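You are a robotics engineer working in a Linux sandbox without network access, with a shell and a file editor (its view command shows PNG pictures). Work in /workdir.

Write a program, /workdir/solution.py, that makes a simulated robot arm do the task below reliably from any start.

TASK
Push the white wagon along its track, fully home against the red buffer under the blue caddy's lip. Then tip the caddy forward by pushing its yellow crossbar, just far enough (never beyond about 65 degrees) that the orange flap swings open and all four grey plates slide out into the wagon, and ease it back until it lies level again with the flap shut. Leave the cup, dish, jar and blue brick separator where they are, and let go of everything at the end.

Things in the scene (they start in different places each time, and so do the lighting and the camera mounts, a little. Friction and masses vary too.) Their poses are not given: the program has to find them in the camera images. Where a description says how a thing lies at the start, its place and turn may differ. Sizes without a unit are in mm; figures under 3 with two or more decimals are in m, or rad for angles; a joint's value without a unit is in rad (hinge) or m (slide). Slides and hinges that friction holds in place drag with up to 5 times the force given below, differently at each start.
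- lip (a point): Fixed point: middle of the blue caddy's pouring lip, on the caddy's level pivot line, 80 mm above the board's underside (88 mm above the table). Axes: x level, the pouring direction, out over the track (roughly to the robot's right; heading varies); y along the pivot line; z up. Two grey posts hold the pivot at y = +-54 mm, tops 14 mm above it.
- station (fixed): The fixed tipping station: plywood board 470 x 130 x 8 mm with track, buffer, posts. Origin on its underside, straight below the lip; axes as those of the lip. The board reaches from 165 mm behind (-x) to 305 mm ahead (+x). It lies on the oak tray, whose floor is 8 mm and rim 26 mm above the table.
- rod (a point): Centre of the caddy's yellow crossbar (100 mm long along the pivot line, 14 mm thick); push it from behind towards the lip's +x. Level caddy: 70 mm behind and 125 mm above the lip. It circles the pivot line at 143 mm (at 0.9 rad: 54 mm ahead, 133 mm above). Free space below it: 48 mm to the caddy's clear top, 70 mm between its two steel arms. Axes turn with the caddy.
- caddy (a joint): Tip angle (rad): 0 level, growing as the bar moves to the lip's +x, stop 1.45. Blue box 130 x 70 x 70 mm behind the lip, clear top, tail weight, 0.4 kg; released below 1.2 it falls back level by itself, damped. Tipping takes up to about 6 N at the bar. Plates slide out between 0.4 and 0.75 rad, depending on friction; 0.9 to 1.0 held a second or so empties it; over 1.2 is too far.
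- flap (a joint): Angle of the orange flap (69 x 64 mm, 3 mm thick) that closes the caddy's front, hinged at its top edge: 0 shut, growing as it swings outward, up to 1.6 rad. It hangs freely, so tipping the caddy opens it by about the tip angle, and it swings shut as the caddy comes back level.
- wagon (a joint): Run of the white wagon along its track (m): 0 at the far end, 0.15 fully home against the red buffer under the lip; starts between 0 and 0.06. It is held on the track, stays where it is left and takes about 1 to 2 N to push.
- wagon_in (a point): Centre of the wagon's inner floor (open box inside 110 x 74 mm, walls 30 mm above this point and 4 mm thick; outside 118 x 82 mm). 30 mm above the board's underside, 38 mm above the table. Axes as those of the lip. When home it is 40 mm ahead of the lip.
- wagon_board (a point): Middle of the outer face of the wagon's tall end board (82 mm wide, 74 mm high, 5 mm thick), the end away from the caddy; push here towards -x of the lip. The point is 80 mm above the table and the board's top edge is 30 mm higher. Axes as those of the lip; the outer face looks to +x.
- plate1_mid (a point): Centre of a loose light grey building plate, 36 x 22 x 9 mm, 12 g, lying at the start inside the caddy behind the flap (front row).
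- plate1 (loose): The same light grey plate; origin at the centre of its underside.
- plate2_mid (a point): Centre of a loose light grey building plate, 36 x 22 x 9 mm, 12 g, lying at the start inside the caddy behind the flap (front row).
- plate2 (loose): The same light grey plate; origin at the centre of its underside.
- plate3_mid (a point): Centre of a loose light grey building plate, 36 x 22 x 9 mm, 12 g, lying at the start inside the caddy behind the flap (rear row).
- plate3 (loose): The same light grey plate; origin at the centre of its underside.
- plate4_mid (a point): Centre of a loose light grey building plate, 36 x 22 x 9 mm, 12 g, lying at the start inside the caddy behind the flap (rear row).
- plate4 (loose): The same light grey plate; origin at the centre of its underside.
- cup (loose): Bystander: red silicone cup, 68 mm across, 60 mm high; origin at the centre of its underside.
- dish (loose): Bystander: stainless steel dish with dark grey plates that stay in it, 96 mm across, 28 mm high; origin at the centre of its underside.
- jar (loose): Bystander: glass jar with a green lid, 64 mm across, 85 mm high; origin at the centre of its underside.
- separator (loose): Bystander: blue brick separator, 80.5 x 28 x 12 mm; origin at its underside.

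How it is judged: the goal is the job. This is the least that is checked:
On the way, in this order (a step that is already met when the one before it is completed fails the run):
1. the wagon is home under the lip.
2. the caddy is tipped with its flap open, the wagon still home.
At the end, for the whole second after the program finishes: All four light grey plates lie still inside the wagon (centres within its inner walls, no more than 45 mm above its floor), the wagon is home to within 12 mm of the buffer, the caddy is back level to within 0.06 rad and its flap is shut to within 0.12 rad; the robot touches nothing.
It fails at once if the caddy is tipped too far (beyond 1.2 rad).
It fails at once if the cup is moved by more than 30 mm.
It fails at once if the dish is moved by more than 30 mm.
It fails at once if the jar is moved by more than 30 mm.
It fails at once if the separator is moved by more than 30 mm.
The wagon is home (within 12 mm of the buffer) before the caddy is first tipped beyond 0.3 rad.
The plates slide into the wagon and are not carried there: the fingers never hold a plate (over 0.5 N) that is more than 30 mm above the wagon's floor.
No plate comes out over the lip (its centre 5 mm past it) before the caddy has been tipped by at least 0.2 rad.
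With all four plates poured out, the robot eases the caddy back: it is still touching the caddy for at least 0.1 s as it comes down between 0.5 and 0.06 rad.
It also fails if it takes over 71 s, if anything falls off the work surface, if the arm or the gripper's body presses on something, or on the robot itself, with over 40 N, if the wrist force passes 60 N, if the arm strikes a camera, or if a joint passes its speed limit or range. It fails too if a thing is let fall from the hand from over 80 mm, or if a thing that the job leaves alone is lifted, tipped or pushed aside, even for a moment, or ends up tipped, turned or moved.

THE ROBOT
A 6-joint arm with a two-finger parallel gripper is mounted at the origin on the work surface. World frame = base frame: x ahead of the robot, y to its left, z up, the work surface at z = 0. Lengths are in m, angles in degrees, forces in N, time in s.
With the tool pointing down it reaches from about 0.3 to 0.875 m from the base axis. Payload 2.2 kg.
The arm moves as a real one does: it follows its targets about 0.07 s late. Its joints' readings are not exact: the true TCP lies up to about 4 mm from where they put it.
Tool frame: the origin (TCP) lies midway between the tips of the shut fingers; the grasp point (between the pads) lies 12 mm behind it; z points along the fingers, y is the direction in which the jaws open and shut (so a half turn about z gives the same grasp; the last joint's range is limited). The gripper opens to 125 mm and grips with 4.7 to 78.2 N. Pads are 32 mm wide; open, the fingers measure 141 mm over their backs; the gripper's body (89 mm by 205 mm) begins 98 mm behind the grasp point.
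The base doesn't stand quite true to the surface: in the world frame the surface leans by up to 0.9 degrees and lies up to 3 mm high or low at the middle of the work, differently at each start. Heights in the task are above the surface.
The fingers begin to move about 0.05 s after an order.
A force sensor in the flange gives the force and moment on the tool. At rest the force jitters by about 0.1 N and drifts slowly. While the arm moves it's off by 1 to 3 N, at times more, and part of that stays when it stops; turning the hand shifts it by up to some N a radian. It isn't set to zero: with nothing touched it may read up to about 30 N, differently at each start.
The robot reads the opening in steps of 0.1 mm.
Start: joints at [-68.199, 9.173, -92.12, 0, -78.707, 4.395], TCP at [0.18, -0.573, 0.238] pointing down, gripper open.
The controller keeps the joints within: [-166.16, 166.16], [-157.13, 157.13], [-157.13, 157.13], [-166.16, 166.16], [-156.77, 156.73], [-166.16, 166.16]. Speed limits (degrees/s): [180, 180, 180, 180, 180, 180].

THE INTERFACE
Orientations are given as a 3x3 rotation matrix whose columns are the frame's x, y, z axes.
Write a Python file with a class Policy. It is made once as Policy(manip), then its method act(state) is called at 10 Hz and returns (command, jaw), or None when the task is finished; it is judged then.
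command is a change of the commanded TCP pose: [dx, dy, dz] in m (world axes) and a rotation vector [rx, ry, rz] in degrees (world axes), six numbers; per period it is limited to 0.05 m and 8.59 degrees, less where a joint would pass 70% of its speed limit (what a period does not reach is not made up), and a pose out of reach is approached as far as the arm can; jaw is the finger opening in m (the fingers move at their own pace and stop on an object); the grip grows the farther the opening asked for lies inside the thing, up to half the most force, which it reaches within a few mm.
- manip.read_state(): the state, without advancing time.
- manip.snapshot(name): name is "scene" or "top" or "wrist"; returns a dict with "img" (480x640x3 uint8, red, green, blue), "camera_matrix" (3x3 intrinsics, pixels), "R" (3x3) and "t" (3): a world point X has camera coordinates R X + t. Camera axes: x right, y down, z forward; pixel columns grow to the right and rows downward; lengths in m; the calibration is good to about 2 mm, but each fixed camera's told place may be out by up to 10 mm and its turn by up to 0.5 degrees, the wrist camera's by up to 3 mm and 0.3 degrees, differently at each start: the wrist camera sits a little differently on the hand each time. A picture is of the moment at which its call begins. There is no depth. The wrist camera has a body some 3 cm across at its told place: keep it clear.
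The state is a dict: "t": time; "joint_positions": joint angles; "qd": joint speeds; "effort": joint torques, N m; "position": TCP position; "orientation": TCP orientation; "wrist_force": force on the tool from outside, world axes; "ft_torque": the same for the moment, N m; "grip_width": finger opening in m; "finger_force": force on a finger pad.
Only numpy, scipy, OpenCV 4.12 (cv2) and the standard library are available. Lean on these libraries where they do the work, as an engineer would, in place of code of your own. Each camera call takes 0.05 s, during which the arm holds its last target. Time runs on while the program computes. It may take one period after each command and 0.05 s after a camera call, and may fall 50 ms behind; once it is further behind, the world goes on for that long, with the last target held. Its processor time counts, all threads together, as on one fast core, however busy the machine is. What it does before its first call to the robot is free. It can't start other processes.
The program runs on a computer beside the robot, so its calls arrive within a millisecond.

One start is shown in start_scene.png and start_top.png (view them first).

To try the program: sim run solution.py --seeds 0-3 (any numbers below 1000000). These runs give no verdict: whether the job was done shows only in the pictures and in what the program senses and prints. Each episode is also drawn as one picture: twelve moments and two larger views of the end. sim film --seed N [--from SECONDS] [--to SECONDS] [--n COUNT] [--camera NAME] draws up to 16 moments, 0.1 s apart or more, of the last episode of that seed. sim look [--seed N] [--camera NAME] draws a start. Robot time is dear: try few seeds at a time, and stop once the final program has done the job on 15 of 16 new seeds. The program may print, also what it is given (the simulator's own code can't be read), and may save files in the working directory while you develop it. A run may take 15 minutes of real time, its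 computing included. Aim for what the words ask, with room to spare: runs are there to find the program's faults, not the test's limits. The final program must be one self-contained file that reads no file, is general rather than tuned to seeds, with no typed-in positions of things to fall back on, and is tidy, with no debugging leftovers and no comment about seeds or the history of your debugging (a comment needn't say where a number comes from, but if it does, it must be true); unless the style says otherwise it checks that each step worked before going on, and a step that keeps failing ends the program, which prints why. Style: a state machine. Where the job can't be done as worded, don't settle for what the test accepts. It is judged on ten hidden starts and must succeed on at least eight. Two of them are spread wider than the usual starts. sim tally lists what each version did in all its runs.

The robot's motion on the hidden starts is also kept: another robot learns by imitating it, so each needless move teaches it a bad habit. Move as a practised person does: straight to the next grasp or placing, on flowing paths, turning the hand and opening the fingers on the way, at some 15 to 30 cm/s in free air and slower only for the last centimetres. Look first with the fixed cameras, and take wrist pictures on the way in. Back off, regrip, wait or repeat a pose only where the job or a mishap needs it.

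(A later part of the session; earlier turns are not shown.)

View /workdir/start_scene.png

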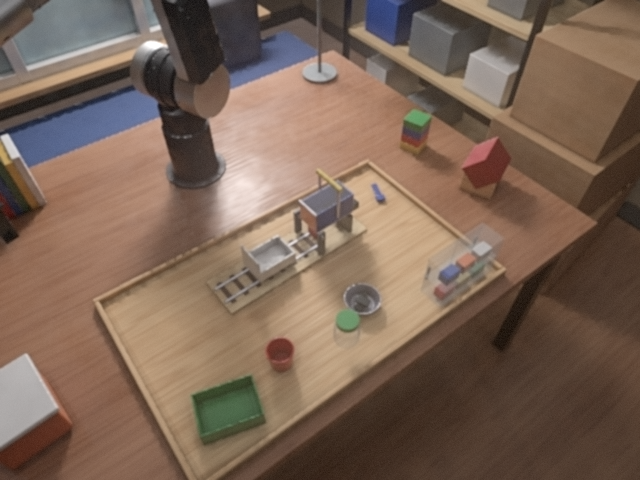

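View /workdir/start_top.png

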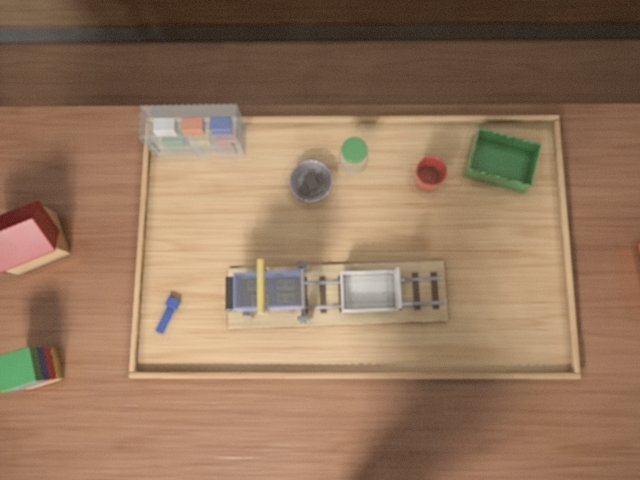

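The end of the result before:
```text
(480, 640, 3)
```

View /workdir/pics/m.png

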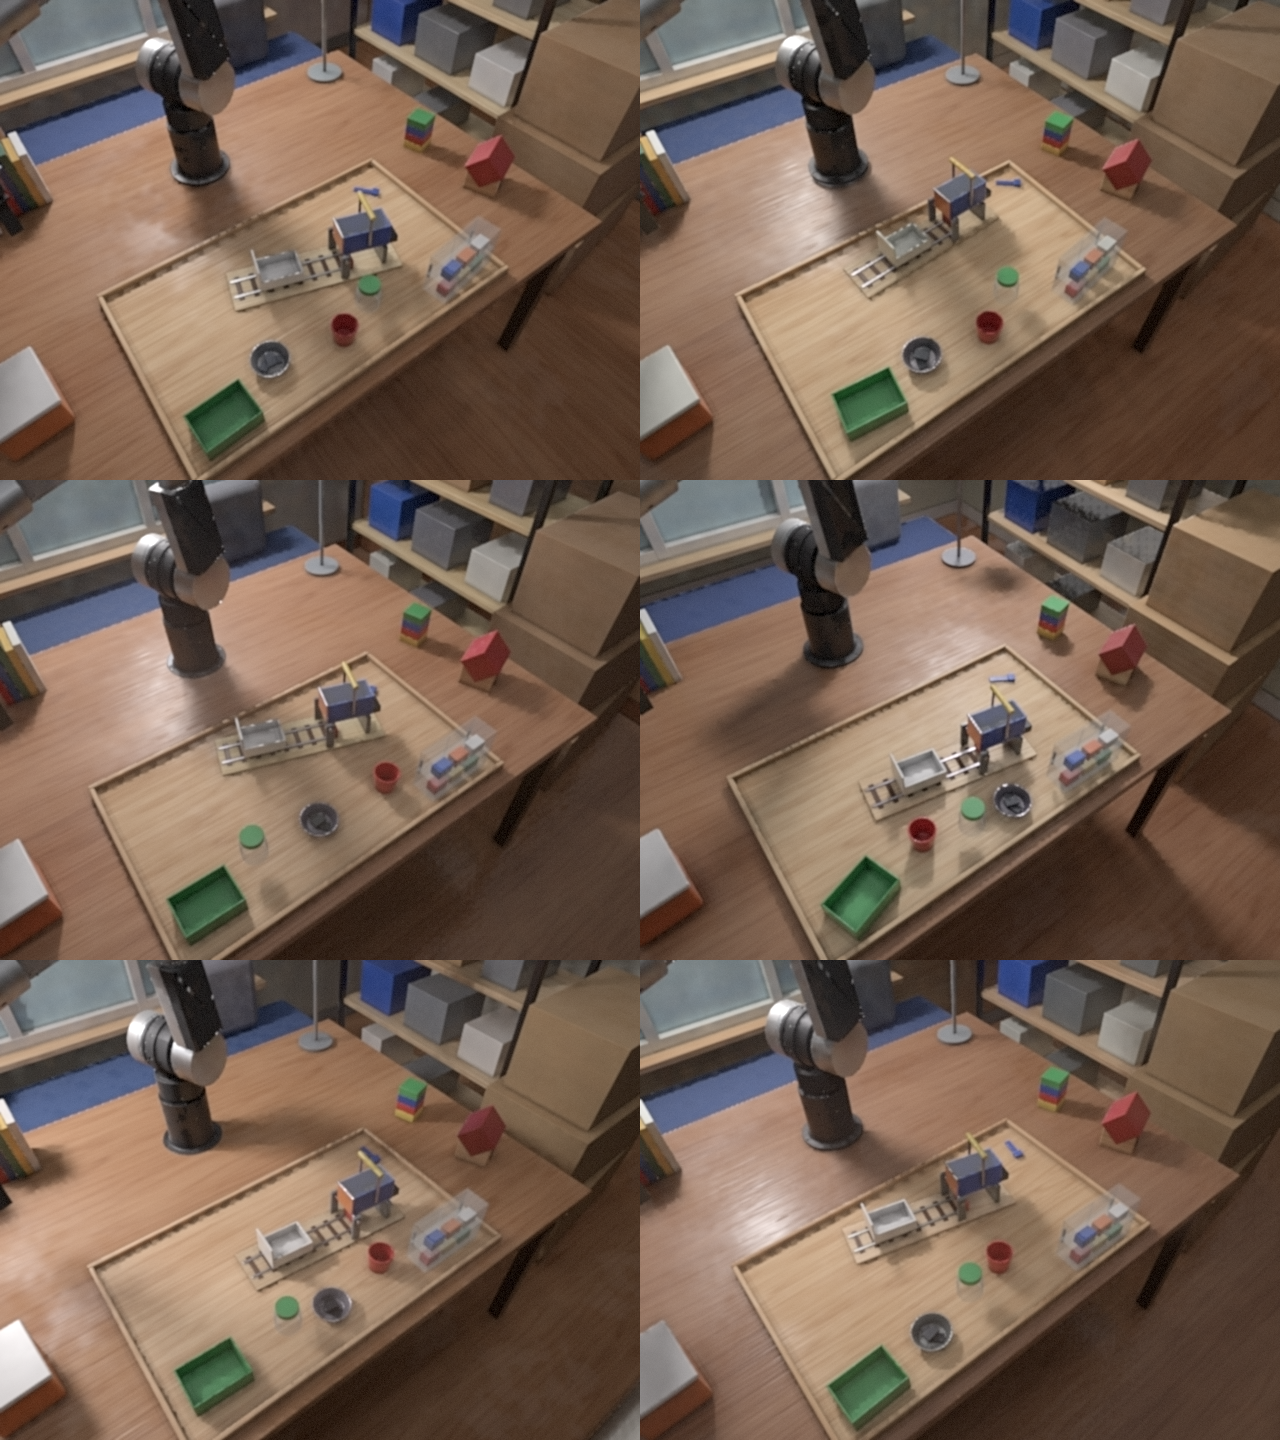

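```bash
cd /workdir; mkdir -p looks; for s in $(seq 10 33); do p=$(sim look --seed $s --camera top | awk '{print $2}'); mv $p looks/top_$s.png; done; python3 - <<'E'
import cv2,numpy as np
ims=[cv2.imread(f'looks/top_{i}.png')[130:400,120:520] for i in range(10,34)]
cv2.imwrite('pics/m.png',np.vstack([np.hstack(ims[i:i+4]) for i in range(0,24,4)]))
E
```

View /workdir/pics/m.png

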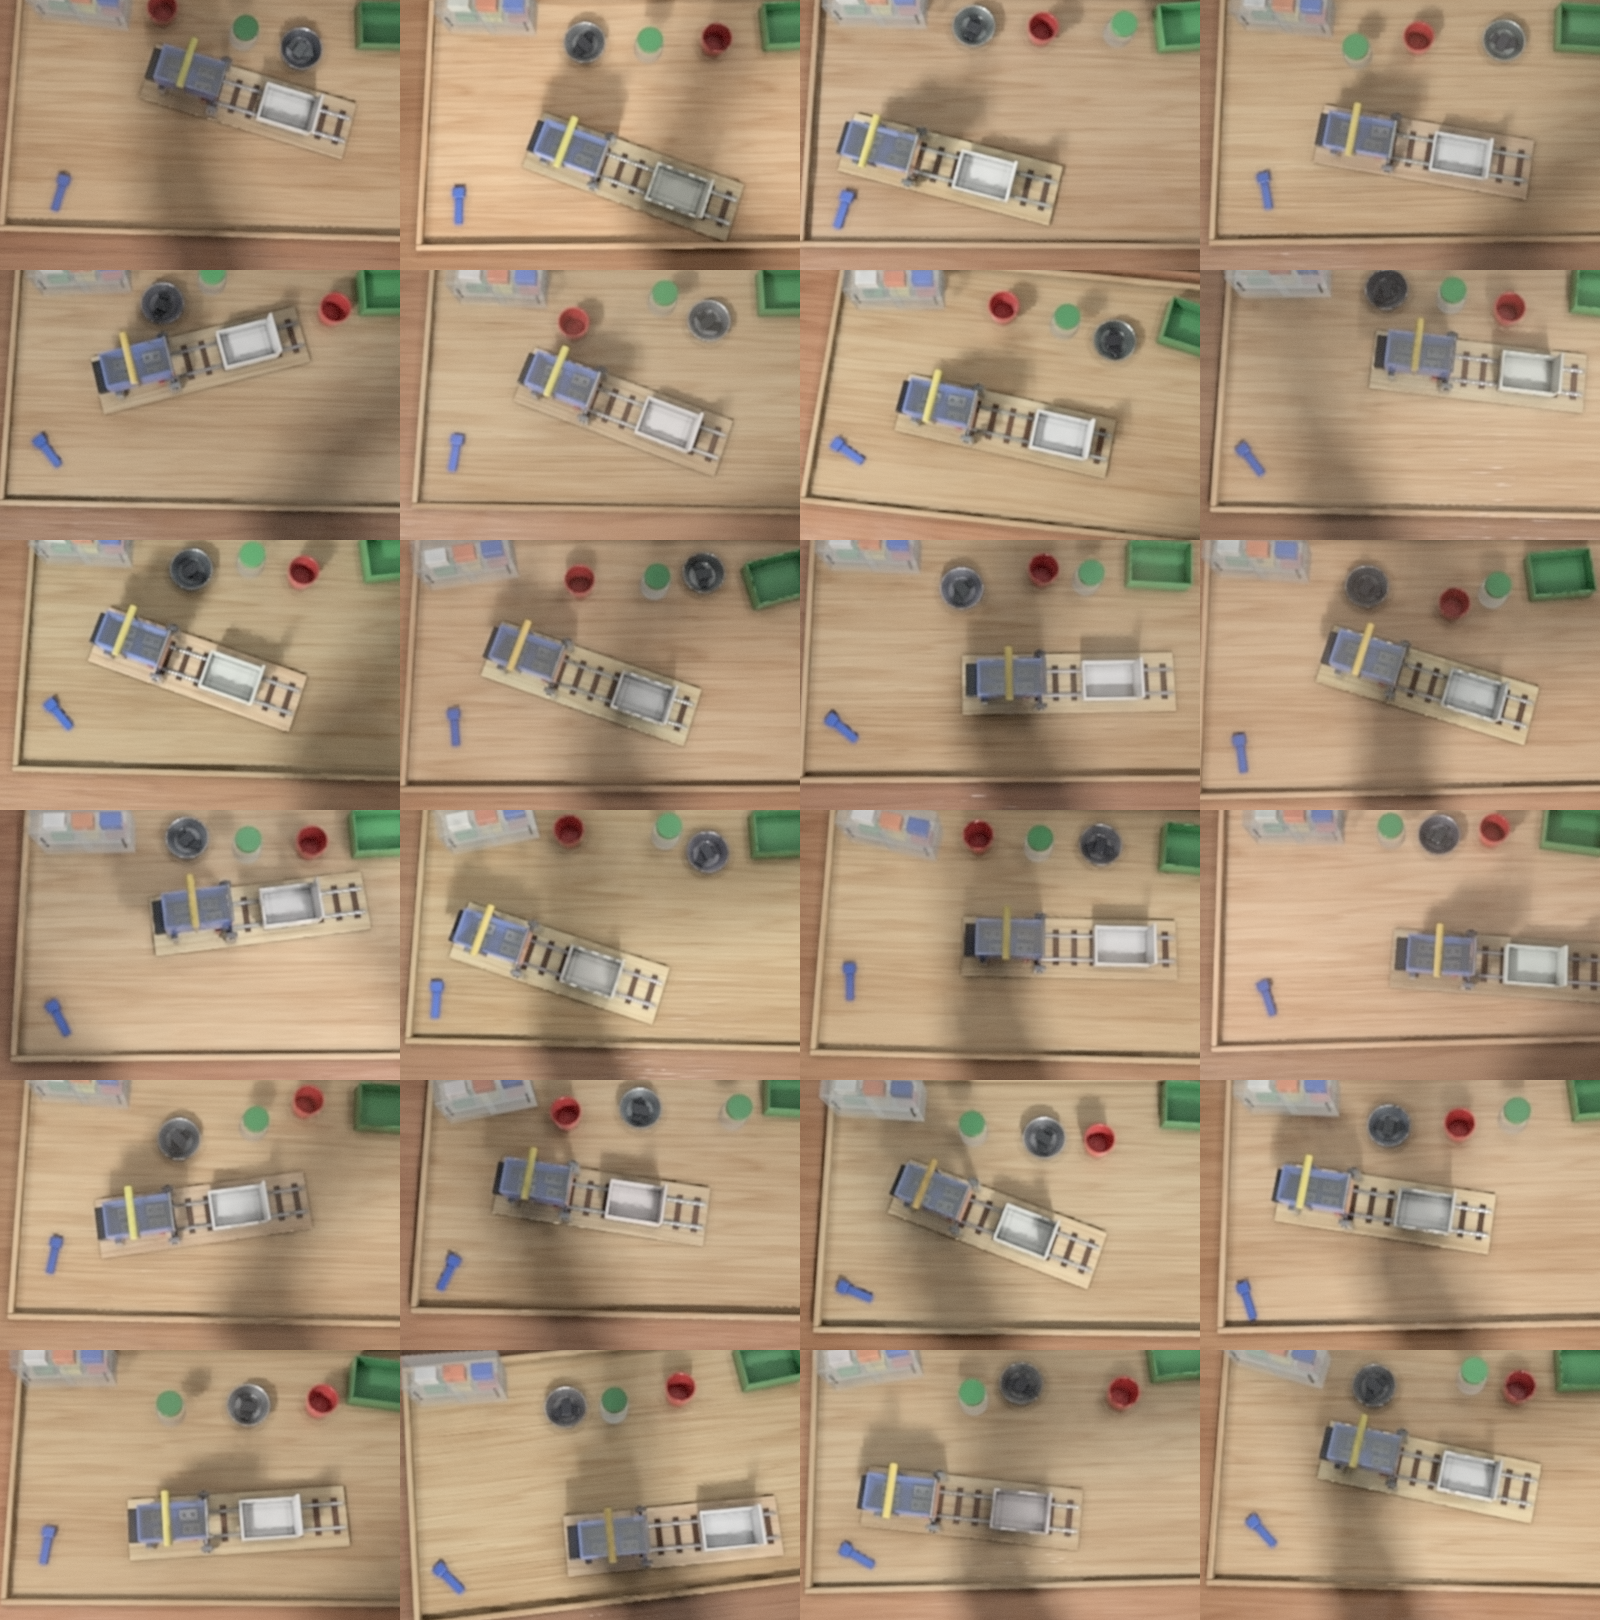

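```bash
cd /workdir; cat > dev/coarse.py <<'E'
import numpy as np, cv2
LIP_Z=0.088
def axes(h):
    c,s=np.cos(h),np.sin(h)
    return np.array([[c,-s,0],[s,c,0],[0,0,1.]])
def blueness(img):
    f=img.astype(np.float32)+8
    return np.log(2*f[...,2]/(f[...,0]+f[...,1]))
def find_station(shot):
    cell=0.004; n=260
    blue=blueness(shot['img'])
    K,R,t=shot['camera_matrix'],shot['R'],shot['t']
    centre=np.array([0.59,0,0])
    runs=np.arange(0,0.1,cell)
    best=(-np.inf,)
    for h in np.radians(np.arange(-150,-29,3)):
        A=axes(h)
        corner=centre-A@[cell*n/2,cell*n/2,0]
        def plane(z):
            H=K@np.c_[R@A[:,0]*cell,R@A[:,1]*cell,R@(corner+[0,0,LIP_Z+z])+t]
            return cv2.warpPerspective(blue,H,(n,n),flags=cv2.INTER_LINEAR|cv2.WARP_INVERSE_MAP,borderMode=cv2.BORDER_REPLICATE)
        def mean(im,x,y,w,l):
            b=cv2.blur(im,(int(w/cell)|1,int(l/cell)|1))
            return np.roll(b,(-round(y/cell),-round(x/cell)),(0,1))
        bar,top,rim=plane(.125),plane(.06),plane(-.025)
        s_bar=np.minimum(mean(bar,-.088,0,.012,.06),mean(bar,-.052,0,.012,.06))-mean(bar,-.07,0,.012,.09)
        s_top=mean(top,-.065,0,.125,.068)-np.maximum(mean(top,-.065,.06,.125,.02),mean(top,-.065,-.06,.125,.02))
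        w=mean(rim,0,0,.116,.08); w=w-(mean(rim,0,0,.14,.108)*35*27-w*29*21)/(35*27-29*21)
        s_w=np.roll(cv2.dilate(w,np.ones((1,21),np.uint8)),-round(.155/cell),1)
        s=s_bar+s_top+2*s_w
        _,v,_,(i,j)=cv2.minMaxLoc(s)
        if v>best[0]:
            k=i+round(.155/cell)-10
            x=(k+np.argmax(w[j,k:k+21])-i)*cell
            best=(v,corner+A@[i*cell,j*cell,0]+[0,0,LIP_Z],h,0.19-x,s_bar[j,i],s_top[j,i],s_w[j,i])
    return best
E
cat > dev/t1.py <<'E'
import sys; sys.path.insert(0,'dev')
from coarse import *
import pickle,glob,time
d=pickle.load(open(sorted(glob.glob('data/g*'))[0],'rb'))
ims=[]
for s in range(10,34):
    sh=dict(d['top']); im=cv2.imread(f'looks/top_{s}.png'); sh['img']=im[...,::-1]
    t0=time.process_time(); b=find_station(sh); print(s,np.round(b[0],2),b[1].round(3),np.degrees(b[2]).round(),np.round(b[3:],3),round(time.process_time()-t0,3))
    def pr(P):
        X=(np.array(P)@axes(b[2]).T+b[1])@sh['R'].T+sh['t']; u=X@sh['camera_matrix'].T; return (u[:,:2]/u[:,2:]*16).astype(np.int32)
    x=.19-b[3]
    cv2.polylines(im,[pr([[-.07,-.05,.125],[-.07,.05,.125]]),pr([[x-.059,-.041,-.02],[x+.059,-.041,-.02],[x+.059,.041,-.02],[x-.059,.041,-.02]])],True,(0,0,255),1,cv2.LINE_AA,4)
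    ims.append(im[130:400,120:520])
cv2.imwrite('pics/m.png',np.vstack([np.hstack(ims[i:i+4]) for i in range(0,24,4)]))
E
python3 dev/t1.py
```

View /workdir/pics/m.png

```text
Traceback (most recent call last):
  File "/workdir/dev/t1.py", line 8, in <module>
    t0=time.process_time(); b=find_station(sh); print(s,np.round(b[0],2),b[1].round(3),np.degrees(b[2]).round(),np.round(b[3:],3),round(time.process_time()-t0,3))
                              ~~~~~~~~~~~~^^^^
  File "/workdir/dev/coarse.py", line 34, in find_station
    x=(k+np.argmax(w[j,k:k+21])-i)*cell
         ~~~~~~~~~^^^^^^^^^^^^^
ValueError: attempt to get argmax of an empty sequence
```

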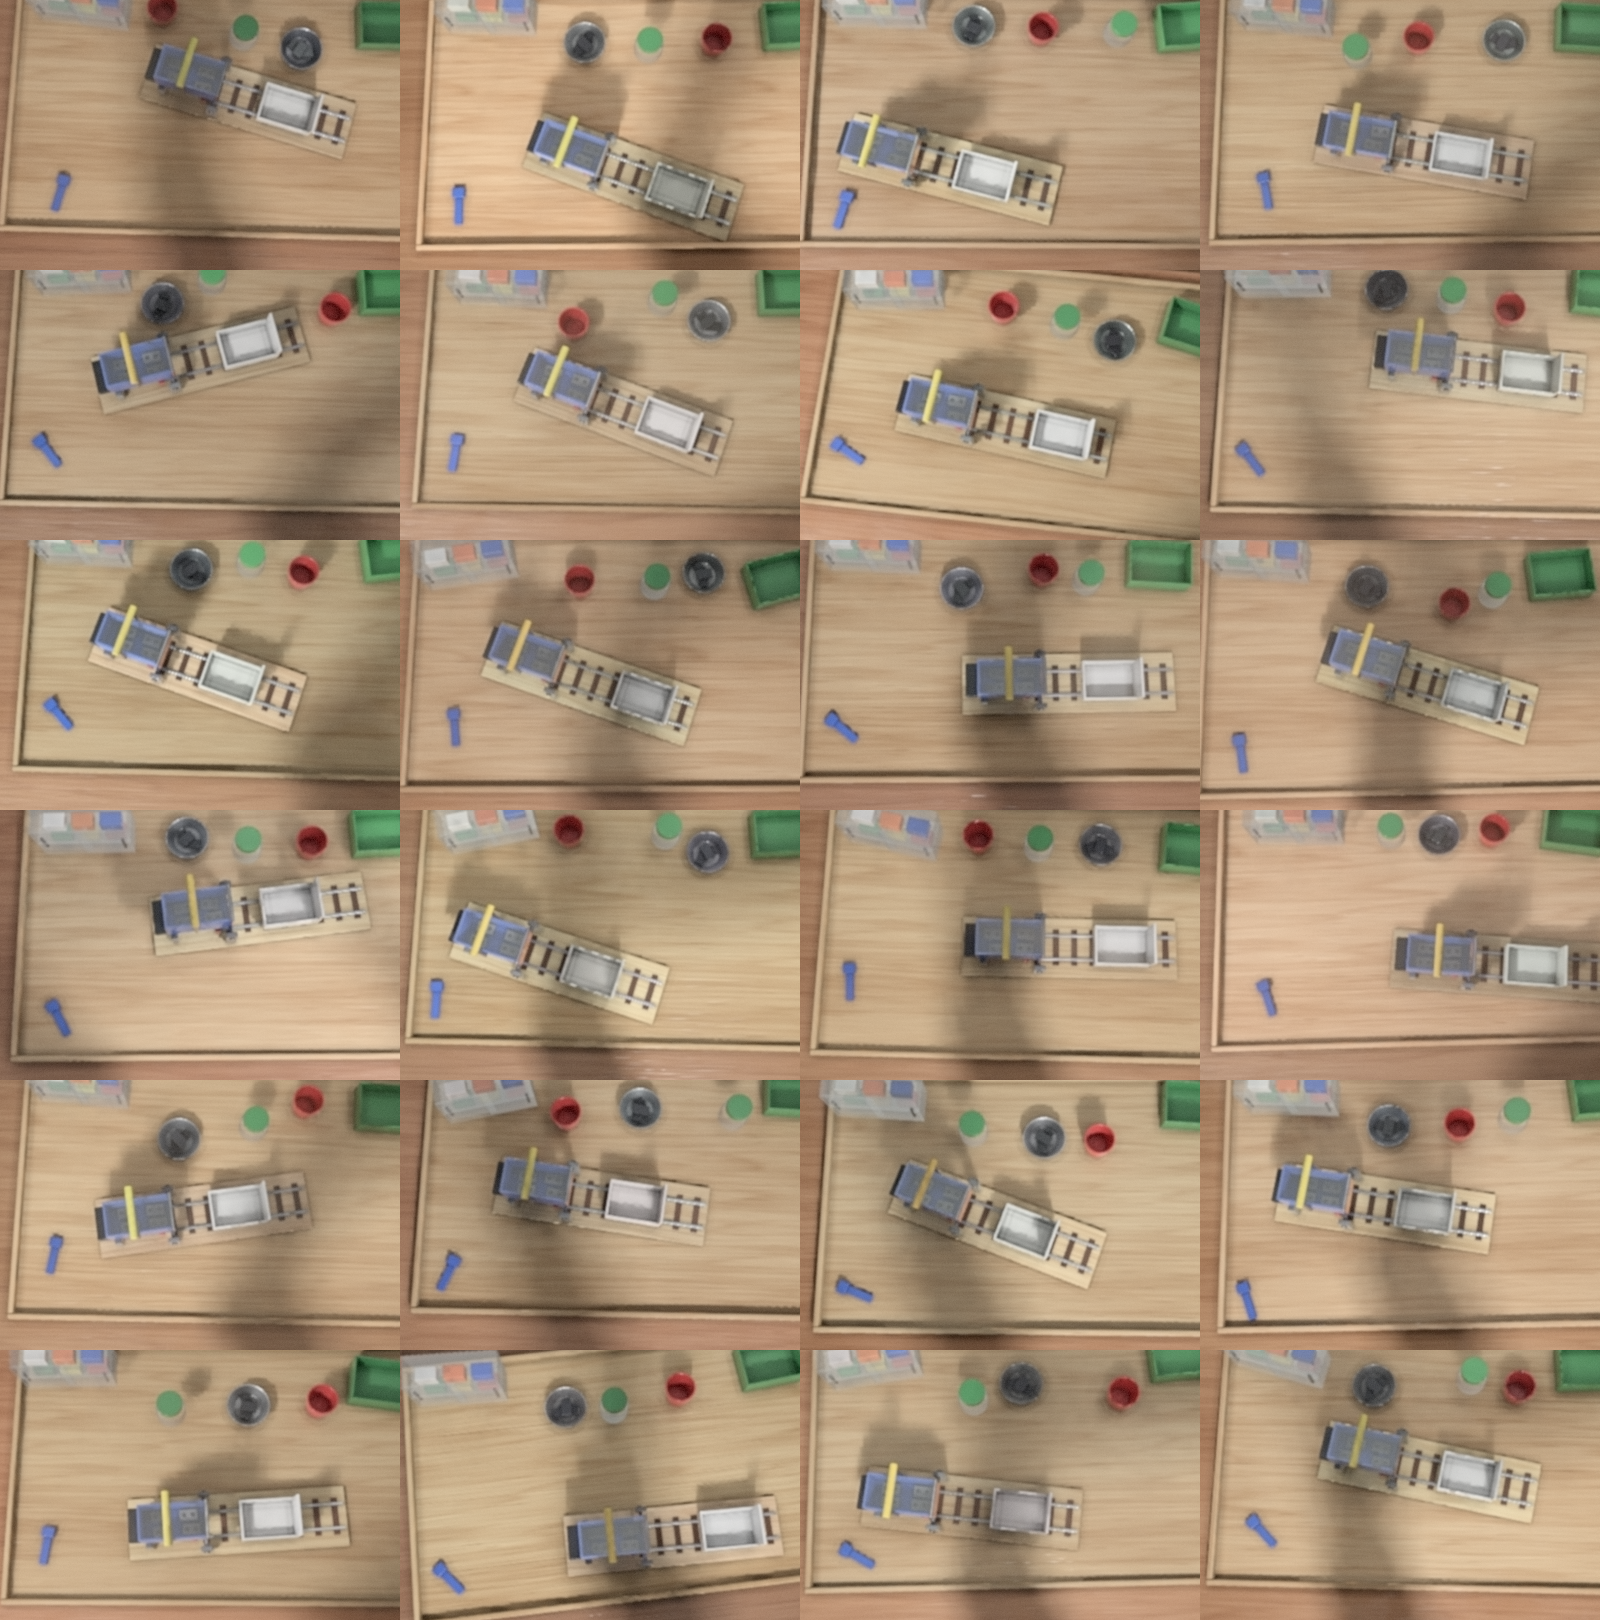

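```bash
cd /workdir; sed -i 's|_,v,_,(i,j)=cv2.minMaxLoc(s)|_,v,_,(i,j)=cv2.minMaxLoc(s[20:-20,35:-70]); i+=35; j+=20|' dev/coarse.py; python3 dev/t1.py
```

View /workdir/pics/m.png

```text
10 0.96 [0.666 0.005 0.088] -105.0 [0.042 0.424 0.261 0.137] 0.172
11 1.07 [0.514 0.046 0.088] -111.0 [0.022 0.488 0.298 0.143] 0.11
12 1.09 [0.525 0.22  0.088] -105.0 [0.046 0.443 0.301 0.173] 0.115
13 0.98 [0.547 0.063 0.088] -99.0 [0.05  0.431 0.258 0.143] 0.123
14 1.03 [0.659 0.114 0.088] -75.0 [0.006 0.461 0.294 0.135] 0.146
15 0.97 [0.589 0.065 0.088] -111.0 [0.018 0.41  0.27  0.144] 0.126
16 1.11 [0.547 0.107 0.088] -102.0 [0.002 0.454 0.321 0.166] 0.132
17 0.79 [ 0.657 -0.055  0.088] -96.0 [0.026 0.397 0.177 0.105] 0.147
18 1.06 [0.608 0.12  0.088] -108.0 [0.046 0.488 0.276 0.146] 0.145
19 0.96 [0.579 0.134 0.088] -108.0 [0.01  0.43  0.213 0.16 ] 0.152
20 0.94 [ 0.552 -0.038  0.088] -87.0 [0.034 0.425 0.258 0.127] 0.153
21 0.95 [0.577 0.05  0.088] -108.0 [0.026 0.403 0.234 0.158] 0.146
22 0.95 [ 0.636 -0.009  0.088] -81.0 [0.062 0.457 0.224 0.132] 0.16
23 1.1 [0.557 0.196 0.088] -108.0 [0.054 0.49  0.303 0.152] 0.167
24 0.92 [ 0.566 -0.036  0.088] -90.0 [0.022 0.403 0.231 0.142] 0.135
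25 0.88 [ 0.533 -0.093  0.088] -93.0 [0.038 0.395 0.214 0.134] 0.119
26 0.97 [0.565 0.105 0.088] -81.0 [0.05  0.434 0.252 0.142] 0.119
27 1.0 [0.614 0.11  0.088] -96.0 [0.054 0.467 0.25  0.144] 0.133
28 1.01 [0.585 0.122 0.088] -111.0 [0.054 0.449 0.251 0.156] 0.147
29 1.07 [0.603 0.156 0.088] -99.0 [0.03  0.476 0.284 0.154] 0.147
30 0.97 [0.492 0.039 0.088] -87.0 [0.046 0.412 0.259 0.152] 0.119
31 1.01 [ 0.462 -0.042  0.088] -84.0 [0.018 0.435 0.261 0.157] 0.133
32 1.15 [0.532 0.179 0.088] -96.0 [0.018 0.533 0.313 0.153] 0.118
33 0.97 [0.615 0.057 0.088] -99.0 [0.042 0.432 0.233 0.153] 0.128
```

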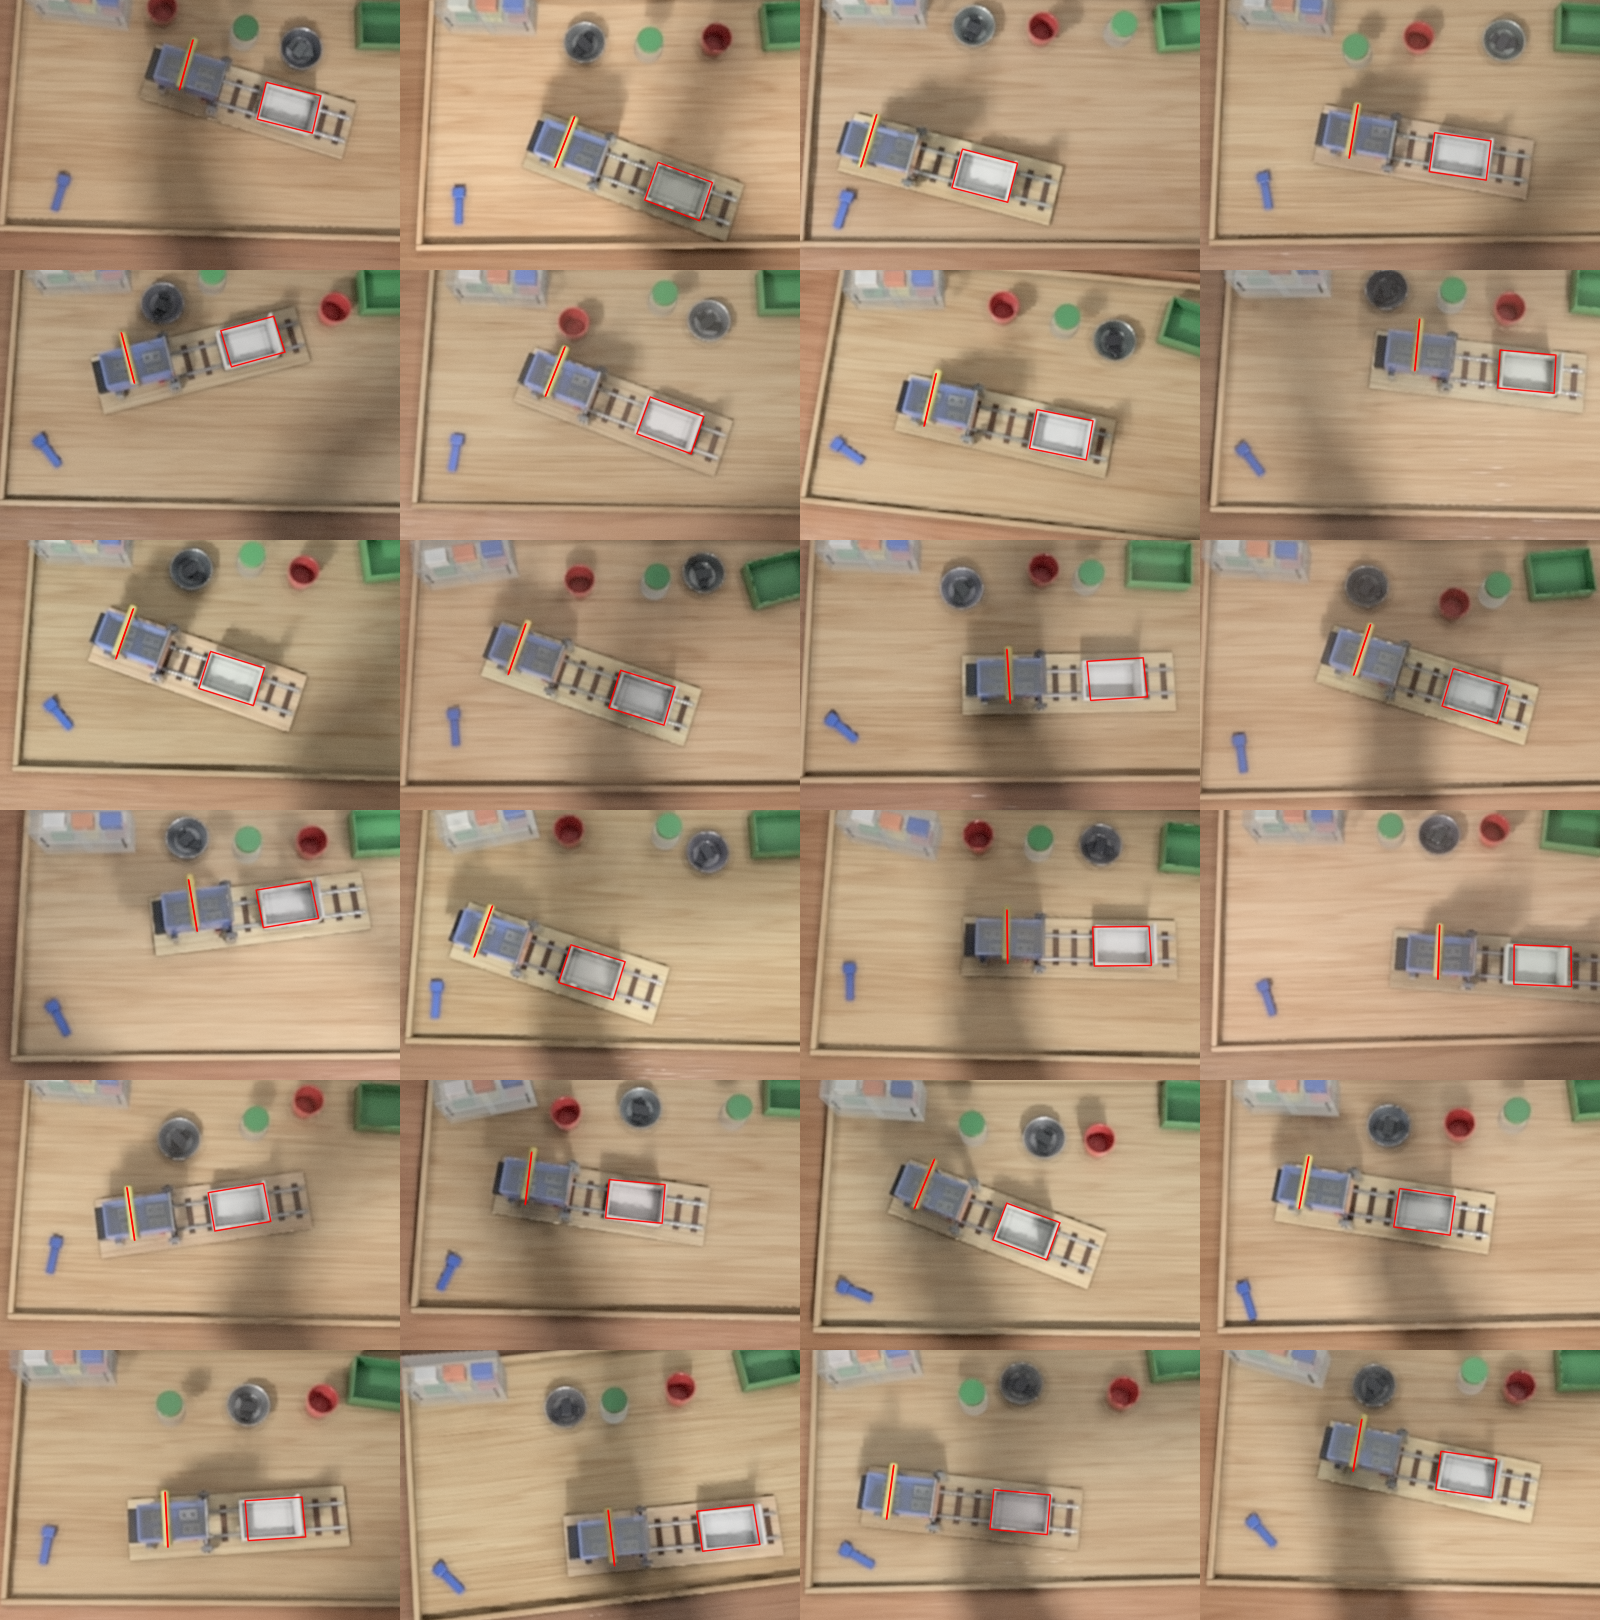

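```bash
cd /workdir; (cat dev/coarse.py; cat <<'E'
import pickle,time
from scipy.spatial.transform import Rotation as Rot
np.set_printoptions(precision=4,suppress=True,linewidth=200)
class Policy:
    def __init__(s,m):
        s.m=m; s.g=None; s.log=[]; s.shots=[]
    def act(s,st):
        s.st=st
        if s.g is None: s.g=s.run()
        r=next(s.g,None)
        s.log.append((st,s.p.copy()))
        if r is None: pickle.dump((s.log,s.shots,s.b),open('/workdir/data/e_%d.pkl'%time.time_ns(),'wb'))
        return r
    def shot(s,tag,n='wrist'):
        st=s.m.read_state(); d=s.m.snapshot(n); d.update(tag=tag,name=n,st=st); s.shots.append(d)
    def step(s,p,R):
        c=np.r_[p-s.p,np.degrees(Rot.from_matrix(R@s.R.T).as_rotvec())]; s.p,s.R=p,R
        return c,0.0
    def move(s,loc,T,pic=0):
        p0=s.p; R0=s.R; p1=s.o+s.A@loc; rv=Rot.from_matrix(s.Rt@R0.T).as_rotvec(); n=int(T*10)
        for i in range(1,n+1):
            u=.5-.5*np.cos(np.pi*i/n)
            if pic and i%pic==0: s.shot('mv')
            yield s.step(p0+(p1-p0)*u,Rot.from_rotvec(rv*u).as_matrix()@R0)
    def wait(s,n):
        for i in range(n): yield s.step(s.p,s.R)
    def pr(s,f0,*a): print(round(s.st['t'],2),(s.p-s.o)@s.A,(s.st['position']-s.o)@s.A,((s.st['wrist_force']-f0)@s.A).round(1),*a)
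    def run(s):
        s.p=s.st['position']; s.R=s.st['orientation']
        s.shot('start','top'); s.shot('start','scene')
        s.b=b=find_station(s.shots[0]); print(b)
        s.o=b[1]; s.A=axes(b[2]); s.Rt=s.A@np.diag([1,-1,-1.]); xb=.25-b[3]
        yield from s.move([xb+.045,0,.08],2.5,6)
        s.shot('above')
        yield from s.move([xb+.045,0,-.008],1)
        yield from s.wait(2); s.shot('down')
        f0=s.st['wrist_force']; x=xb+.045
        while x>.09:
            x-=.006 if x>.14 else .001
            yield s.step(s.o+s.A@[x,0,-.008],s.R); s.pr(f0)
            if ((s.st['wrist_force']-f0)@s.A)[0]>14: break
        for i in range(2):
            yield from s.wait(1); s.pr(f0)
        s.shot('home'); xh=x
        yield from s.move([x+.02,0,0],.5)
        yield from s.move([x+.02,0,.17],1.2,4)
        yield from s.move([-.115,0,.17],1.6,4)
        yield from s.move([-.115,0,.107],.8)
        yield from s.wait(2); s.shot('behind')
        f0=s.st['wrist_force']
        for x in np.arange(-.115,-.093,.002):
            yield s.step(s.o+s.A@[x,0,.107],s.R); s.pr(f0)
        def arc(a): return s.o+s.A@[-.07*np.cos(a)+.125*np.sin(a)-.023,0,.07*np.sin(a)+.125*np.cos(a)-.018]
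        for i,a in enumerate(np.arange(0,.901,.025)):
            yield s.step(arc(a),s.R); s.pr(f0,a)
            if i%6==0: s.shot('tip')
        yield from s.wait(10); s.shot('tipped'); s.shot('tipped','scene'); s.shot('tipped','top')
        for a in np.arange(.9,-.1,-.04):
            yield s.step(arc(a),s.R); s.pr(f0,a)
        yield from s.move([-.115,0,.18],.8)
        s.shot('end');s.shot('end','scene');s.shot('end','top')
E
) > dev/explore.py; sim run dev/explore.py --seeds 0
```

```text
seed 0: ran (24.77 s, 0.07 s of it while the program computed)
  peaks (forces smoothed over 0.04 s; joint_speed as a share of its limit): {'wrist_N': 14.71, 'joint_speed': 0.3}
  printed:
    (1.0115785598754883, array([ 0.5981, -0.0459,  0.088 ]), np.float64(-1.9373154697137058), np.float64(0.062), np.float32(0.4628211), np.float32(0.25309318), np.float32(0.14783213))
    4.28 [ 0.227  0.    -0.008] [ 0.2327 -0.0002 -0.0078] [1.9 0.5 0.4]
    4.38 [ 0.221  0.    -0.008] [ 0.2255 -0.0007 -0.008 ] [-0.3 -0.8 -0.6]
    4.47 [ 0.215  0.    -0.008] [ 0.2193 -0.0005 -0.0079] [-0.3  0.2 -0.8]
    4.58 [ 0.209  0.    -0.008] [ 0.2132 -0.0005 -0.0078] [ 0.3 -0.1 -1. ]
    4.67 [ 0.203 -0.    -0.008] [ 0.208  -0.0005 -0.0078] [ 3.2 -0.1 -0.7]
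    4.78 [ 0.197 -0.    -0.008] [ 0.202  -0.0005 -0.0077] [ 3.3 -0.1 -0.2]
    4.88 [ 0.191 -0.    -0.008] [ 0.1961 -0.0005 -0.0077] [ 3.4  0.1 -0.3]
    4.97 [ 0.185 -0.    -0.008] [ 0.19   -0.0005 -0.0076] [ 3.5 -0.1 -0.1]
    5.08 [ 0.179 -0.    -0.008] [ 0.1838 -0.0005 -0.0076] [3.5 0.1 0.1]
    5.17 [ 0.173 -0.    -0.008] [ 0.1777 -0.0005 -0.0076] [ 4.2 -0.5  1. ]
    5.28 [ 0.167 -0.    -0.008] [ 0.1716 -0.0005 -0.0076] [ 3.5 -0.4  1.5]
    5.38 [ 0.161  0.    -0.008] [ 0.1656 -0.0006 -0.0075] [ 2.5 -0.9  2.3]
    5.47 [ 0.155 -0.    -0.008] [ 0.1595 -0.0005 -0.0075] [ 3.  -0.6  2.1]
    5.58 [ 0.149  0.    -0.008] [ 0.1535 -0.0005 -0.0075] [ 2.8 -0.3  1.9]
    5.67 [ 0.143  0.    -0.008] [ 0.1476 -0.0005 -0.0075] [2.8 1.1 2.4]
    5.78 [ 0.137  0.    -0.008] [ 0.1416 -0.0008 -0.0079] [3.2 1.2 1.9]
    5.88 [ 0.136 -0.    -0.008] [ 0.1363 -0.0009 -0.0081] [1.2 1.2 1.6]
    5.97 [ 0.135  0.    -0.008] [ 0.136  -0.001  -0.0083] [2.7 0.7 1.6]
    6.08 [ 0.134 -0.    -0.008] [ 0.1355 -0.001  -0.0083] [ 2.4 -0.1  1. ]
    6.17 [ 0.133  0.    -0.008] [ 0.1346 -0.001  -0.0083] [ 2.6 -0.4  0.9]
    6.28 [ 0.132 -0.    -0.008] [ 0.1335 -0.001  -0.0083] [ 2.7 -0.4 -0.1]
    6.38 [ 0.131  0.    -0.008] [ 0.1324 -0.001  -0.0082] [ 2.3  0.1 -0.7]
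    6.47 [ 0.13  -0.    -0.008] [ 0.1314 -0.001  -0.0082] [ 2.3 -0.6 -0.5]
    6.58 [ 0.129  0.    -0.008] [ 0.1303 -0.001  -0.0082] [ 2.8 -0.6 -1.3]
    6.67 [ 0.128 -0.    -0.008] [ 0.1294 -0.001  -0.0082] [ 2.5 -0.5 -1.5]
    6.78 [ 0.127  0.    -0.008] [ 0.1284 -0.001  -0.0082] [ 2.7 -0.6 -2.2]
    6.88 [ 0.126 -0.    -0.008] [ 0.1275 -0.001  -0.0081] [ 2.6 -0.8 -2.4]
    6.97 [ 0.125  0.    -0.008] [ 0.1265 -0.001  -0.0081] [ 2.5 -0.9 -2.6]
    7.08 [ 0.124 -0.    -0.008] [ 0.1255 -0.001  -0.0081] [ 2.6 -1.  -2.5]
    7.17 [ 0.123  0.    -0.008] [ 0.1245 -0.0009 -0.0079] [ 2.3 -1.4 -2.3]
    7.28 [ 0.122 -0.    -0.008] [ 0.1235 -0.0009 -0.0079] [ 2.4 -0.9 -2.9]
    7.38 [ 0.121  0.    -0.008] [ 0.1225 -0.0009 -0.0079] [ 2.5 -0.6 -2.6]
    7.47 [ 0.12  -0.    -0.008] [ 0.1215 -0.0009 -0.0079] [ 2.6 -0.8 -2.8]
    7.58 [ 0.119  0.    -0.008] [ 0.1205 -0.0009 -0.0079] [ 2.2 -0.9 -2.7]
    7.67 [ 0.118 -0.    -0.008] [ 0.1195 -0.0009 -0.0079] [ 2.4 -1.3 -2.5]
    7.78 [ 0.117 -0.    -0.008] [ 0.1185 -0.0008 -0.0078] [ 2.1 -1.3 -2.2]
    7.88 [ 0.116 -0.    -0.008] [ 0.1175 -0.0007 -0.0077] [ 2.  -1.2 -1.9]
    7.97 [ 0.115  0.    -0.008] [ 0.1165 -0.0007 -0.0077] [ 2.8 -1.6 -1.8]
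    8.07 [ 0.114 -0.    -0.008] [ 0.1155 -0.0007 -0.0077] [ 2.  -1.4 -1.5]
    8.18 [ 0.113 -0.    -0.008] [ 0.1149 -0.0007 -0.0077] [ 3.7 -1.5 -1.1]
    8.28 [ 0.112  0.    -0.008] [ 0.1149 -0.0007 -0.0076] [ 6.2 -1.6 -0.8]
    8.38 [ 0.111 -0.    -0.008] [ 0.1149 -0.0007 -0.0076] [ 8.4 -1.8 -0.7]
    8.47 [ 0.11   0.    -0.008] [ 0.1149 -0.0007 -0.0076] [10.4 -2.   0.1]
    8.57 [ 0.109 -0.    -0.008] [ 0.1149 -0.0007 -0.0076] [12.3 -1.8 -0.2]
    8.68 [ 0.108  0.    -0.008] [ 0.1149 -0.0007 -0.0075] [14.2 -1.8 -0.4]
    8.78 [ 0.108  0.    -0.008] [ 0.1149 -0.0007 -0.0075] [15.  -1.3 -0.3]
    8.88 [ 0.108  0.    -0.008] [ 0.1149 -0.0007 -0.0075] [15.1 -1.6 -0.4]
    13.72 [-0.115  0.     0.107] [-0.1141 -0.0005  0.1072] [ 0.2 -0.   0.1]
    13.82 [-0.113  0.     0.107] [-0.114  -0.0007  0.1069] [-0.1  0.4 -0.2]
    13.93 [-0.111  0.     0.107] [-0.1128 -0.001   0.1071] [-0.1  0.   0.2]
    14.03 [-0.109  0.     0.107] [-0.1104 -0.0009  0.1072] [-0.3 -0.1 -0.4]
    14.12 [-0.107  0.     0.107] [-0.1079 -0.0008  0.1072] [-0.7  0.1 -0.2]
    14.22 [-0.105 -0.     0.107] [-0.1056 -0.0007  0.1073] [-0.9  0.1 -0.3]
    14.32 [-0.103 -0.     0.107] [-0.1034 -0.0006  0.1073] [-0.6  0.3 -0.5]
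    14.43 [-0.101 -0.     0.107] [-0.1013 -0.0006  0.1073] [-0.2  0.3 -0.5]
    14.53 [-0.099 -0.     0.107] [-0.0993 -0.0006  0.1072] [-0.5  0.3  0.1]
    14.62 [-0.097 -0.     0.107] [-0.0973 -0.0005  0.1072] [-0.   0.4 -0.7]
    14.72 [-0.095 -0.     0.107] [-0.0953 -0.0006  0.1072] [-0.2  0.2 -0.4]
    14.82 [-0.093 -0.     0.107] [-0.0933 -0.0006  0.1072] [-0.6  0.1 -0.3]
    14.93 [-0.093 -0.     0.107] [-0.0917 -0.0006  0.1073] [ 0.3  0.7 -0.6] 0.0
    15.07 [-0.0899  0.      0.1087] [-0.0916 -0.0006  0.1074] [-1.3  0.3 -0.4] 0.025
    15.18 [-0.0867  0.      0.1103] [-0.0899 -0.0005  0.1087] [-3.7 -0.2 -3. ] 0.05
    15.28 [-0.0834 -0.      0.1119] [-0.0861 -0.0005  0.1108] [-2.7  0.5 -3. ] 0.07500000000000001
    15.38 [-0.0802 -0.      0.1134] [-0.0826 -0.0005  0.1126] [-2.8  0.6 -2.4] 0.1
    15.47 [-0.0769 -0.      0.1148] [-0.079  -0.0005  0.1144] [-3.3 -0.3 -1.7] 0.125
    15.57 [-0.0735  0.      0.1161] [-0.0755 -0.0005  0.1159] [-3.2 -0.  -0.2] 0.15000000000000002
    15.72 [-0.0702  0.      0.1173] [-0.0722 -0.0005  0.1172] [-6.   0.1  0.8] 0.17500000000000002
    15.82 [-0.0668  0.      0.1184] [-0.0688 -0.0004  0.1186] [-4.6 -1.   1.7] 0.2
    15.93 [-0.0633  0.      0.1195] [-0.0653 -0.0004  0.1198] [-5.9 -1.1  2.1] 0.225
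    16.02 [-0.0599  0.      0.1204] [-0.0617 -0.0004  0.121 ] [-4.8 -1.   4.4] 0.25
    16.12 [-0.0564  0.      0.1213] [-0.058  -0.0003  0.1218] [-5.3 -1.   3.7] 0.275
    16.23 [-0.0529 -0.      0.1221] [-0.0543 -0.0002  0.1225] [-4.9 -0.4  3.9] 0.30000000000000004
    16.38 [-0.0494  0.      0.1228] [-0.0506 -0.0001  0.1228] [-4.9 -0.2  3.5] 0.325
    16.48 [-0.0459 -0.      0.1234] [-0.047  -0.      0.1235] [-4.5  0.2  3.9] 0.35000000000000003
    16.57 [-0.0424  0.      0.124 ] [-0.0433 -0.0001  0.124 ] [-4.2  0.5  3.1] 0.375
    16.68 [-0.0388 -0.      0.1244] [-0.0396 -0.0001  0.1244] [-4.2  0.4  3.3] 0.4
    16.77 [-0.0352 -0.      0.1247] [-0.0359 -0.0001  0.1248] [-3.7  0.8  2.7] 0.42500000000000004
    16.88 [-0.0317 -0.      0.125 ] [-0.0322 -0.0004  0.1247] [-3.4  1.7  2.4] 0.45
    17.02 [-0.0281 -0.      0.1252] [-0.0289 -0.0008  0.1247] [-3.6  0.9  0.9] 0.47500000000000003
    17.12 [-0.0245  0.      0.1253] [-0.0255 -0.0009  0.1249] [-2.7  1.4  1.3] 0.5
    17.23 [-0.0209  0.      0.1253] [-0.022  -0.0009  0.1252] [-2.8  1.9 -0.4] 0.525
    17.32 [-0.0173 -0.      0.1252] [-0.0183 -0.0009  0.1253] [-2.7  1.5 -0.5] 0.55
    17.43 [-0.0138 -0.      0.125 ] [-0.0147 -0.001   0.1253] [-2.5  1.8 -0.7] 0.5750000000000001
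    17.52 [-0.0102 -0.      0.1247] [-0.0112 -0.0009  0.1252] [-3.   1.3 -0.5] 0.6000000000000001
    17.68 [-0.0066  0.      0.1243] [-0.0079 -0.0009  0.1249] [-3.5  0.6  0.9] 0.625
    17.77 [-0.0031 -0.      0.1239] [-0.0044 -0.0009  0.1246] [-2.6  0.6  1.3] 0.65
    17.88 [0.0005 0.     0.1233] [-0.0008 -0.001   0.124 ] [-3.   0.7  1.1] 0.675
    17.98 [0.004  0.     0.1227] [ 0.0029 -0.001   0.1233] [-2.5  0.1  2.2] 0.7000000000000001
    18.07 [ 0.0075 -0.      0.122 ] [ 0.0064 -0.001   0.1226] [-3.   0.3  1.8] 0.7250000000000001
    18.18 [ 0.011  -0.      0.1212] [ 0.0099 -0.001   0.1218] [-2.1  0.3  0.7] 0.75
    18.32 [ 0.0145 -0.      0.1203] [ 0.0131 -0.0009  0.1208] [-2.8  0.4  1.6] 0.775
    18.43 [ 0.0179 -0.      0.1193] [ 0.0167 -0.0009  0.12  ] [-1.6 -0.6  1.8] 0.8
    18.52 [0.0213 0.     0.1182] [ 0.0201 -0.0009  0.119 ] [-1.8 -0.1  1.7] 0.8250000000000001
    18.62 [ 0.0247 -0.      0.1171] [ 0.0236 -0.0008  0.1179] [-2.4 -1.   0.2] 0.8500000000000001
    18.73 [ 0.0281 -0.      0.1159] [ 0.027  -0.0008  0.1167] [-1.8 -0.6  0.9] 0.875
    18.82 [0.0314 0.     0.1145] [ 0.0303 -0.0007  0.1155] [-2.4 -0.6  0.9] 0.9
    20.12 [0.0314 0.     0.1145] [ 0.0323 -0.0007  0.1145] [-1.3  0.1  0.7] 0.9
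    20.23 [ 0.0261 -0.      0.1166] [ 0.0314 -0.0006  0.1149] [ 1.2 -0.3 -0.9] 0.86
    20.32 [ 0.0206 -0.      0.1185] [ 0.0245 -0.0005  0.1177] [-2.1 -0.1 -1.8] 0.82
    20.43 [0.0151 0.     0.1201] [ 0.0189 -0.0004  0.1195] [-1.2  0.3 -2.1] 0.7799999999999999
    20.52 [ 0.0096 -0.      0.1215] [ 0.0132 -0.0004  0.1209] [-0.8  0.5 -2. ] 0.7399999999999999
    20.62 [ 0.004  -0.      0.1227] [ 0.0078 -0.0005  0.1222] [-1.2  0.7 -2.8] 0.6999999999999998
    20.73 [-0.0017  0.      0.1237] [ 0.0022 -0.0004  0.1233] [-1.4  0.1 -2.8] 0.6599999999999998
    20.82 [-0.0073 -0.      0.1244] [-0.0033 -0.0005  0.1241] [-0.7  0.1 -1.9] 0.6199999999999998
    20.93 [-0.013  -0.      0.1249] [-0.0089 -0.0005  0.1248] [-0.8 -0.1 -3.1] 0.5799999999999997
    21.02 [-0.0188 -0.      0.1252] [-0.0146 -0.0005  0.1252] [-1.5  0.1 -2. ] 0.5399999999999997
    21.12 [-0.0245  0.      0.1253] [-0.0203 -0.0005  0.1254] [-1.8  0.6 -1.8] 0.49999999999999967
    21.23 [-0.0302 -0.      0.1251] [-0.026  -0.0006  0.1253] [-1.4  1.5 -1.7] 0.45999999999999963
    21.32 [-0.0359 -0.      0.1247] [-0.0317 -0.0006  0.1251] [-1.3  0.5 -2.1] 0.4199999999999996
    21.43 [-0.0416 -0.      0.124 ] [-0.0374 -0.0006  0.1246] [-2.4  0.8 -2.3] 0.37999999999999956
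    21.52 [-0.0473 -0.      0.1232] [-0.043  -0.0007  0.1239] [-1.8  0.1 -2.2] 0.3399999999999995
    21.62 [-0.0529  0.      0.1221] [-0.0485 -0.0009  0.123 ] [-1.5  1.5 -2.1] 0.2999999999999995
    21.73 [-0.0585  0.      0.1208] [-0.0541 -0.001   0.1218] [-1.5  1.  -1.4] 0.25999999999999945
    21.82 [-0.064  -0.      0.1193] [-0.0596 -0.001   0.1203] [-1.8  1.5 -2. ] 0.21999999999999942
    21.93 [-0.0695  0.      0.1175] [-0.0652 -0.001   0.1186] [-2.   0.5 -0.9] 0.17999999999999938
    22.02 [-0.0749  0.      0.1155] [-0.0706 -0.001   0.1167] [-1.6 -0.1 -1.9] 0.13999999999999935
    22.12 [-0.0802  0.      0.1134] [-0.076  -0.001   0.1147] [-1.1  0.2 -1.9] 0.09999999999999931
    22.23 [-0.0854 -0.      0.111 ] [-0.0813 -0.0009  0.1125] [-1.7 -0.1 -2. ] 0.059999999999999276
    22.32 [-0.0905  0.      0.1084] [-0.0865 -0.0008  0.11  ] [-2.   0.1 -2.1] 0.01999999999999924
    22.43 [-0.0955  0.      0.1056] [-0.0916 -0.0008  0.1074] [-2.7 -0.1 -1.1] -0.020000000000000795
    22.52 [-0.1004  0.      0.1026] [-0.0955  0.0001  0.1052] [0.2 0.6 0.1] -0.06000000000000083
seed 0 drawn, picture: /workdir/pics/film_3_0.png
1 run
```

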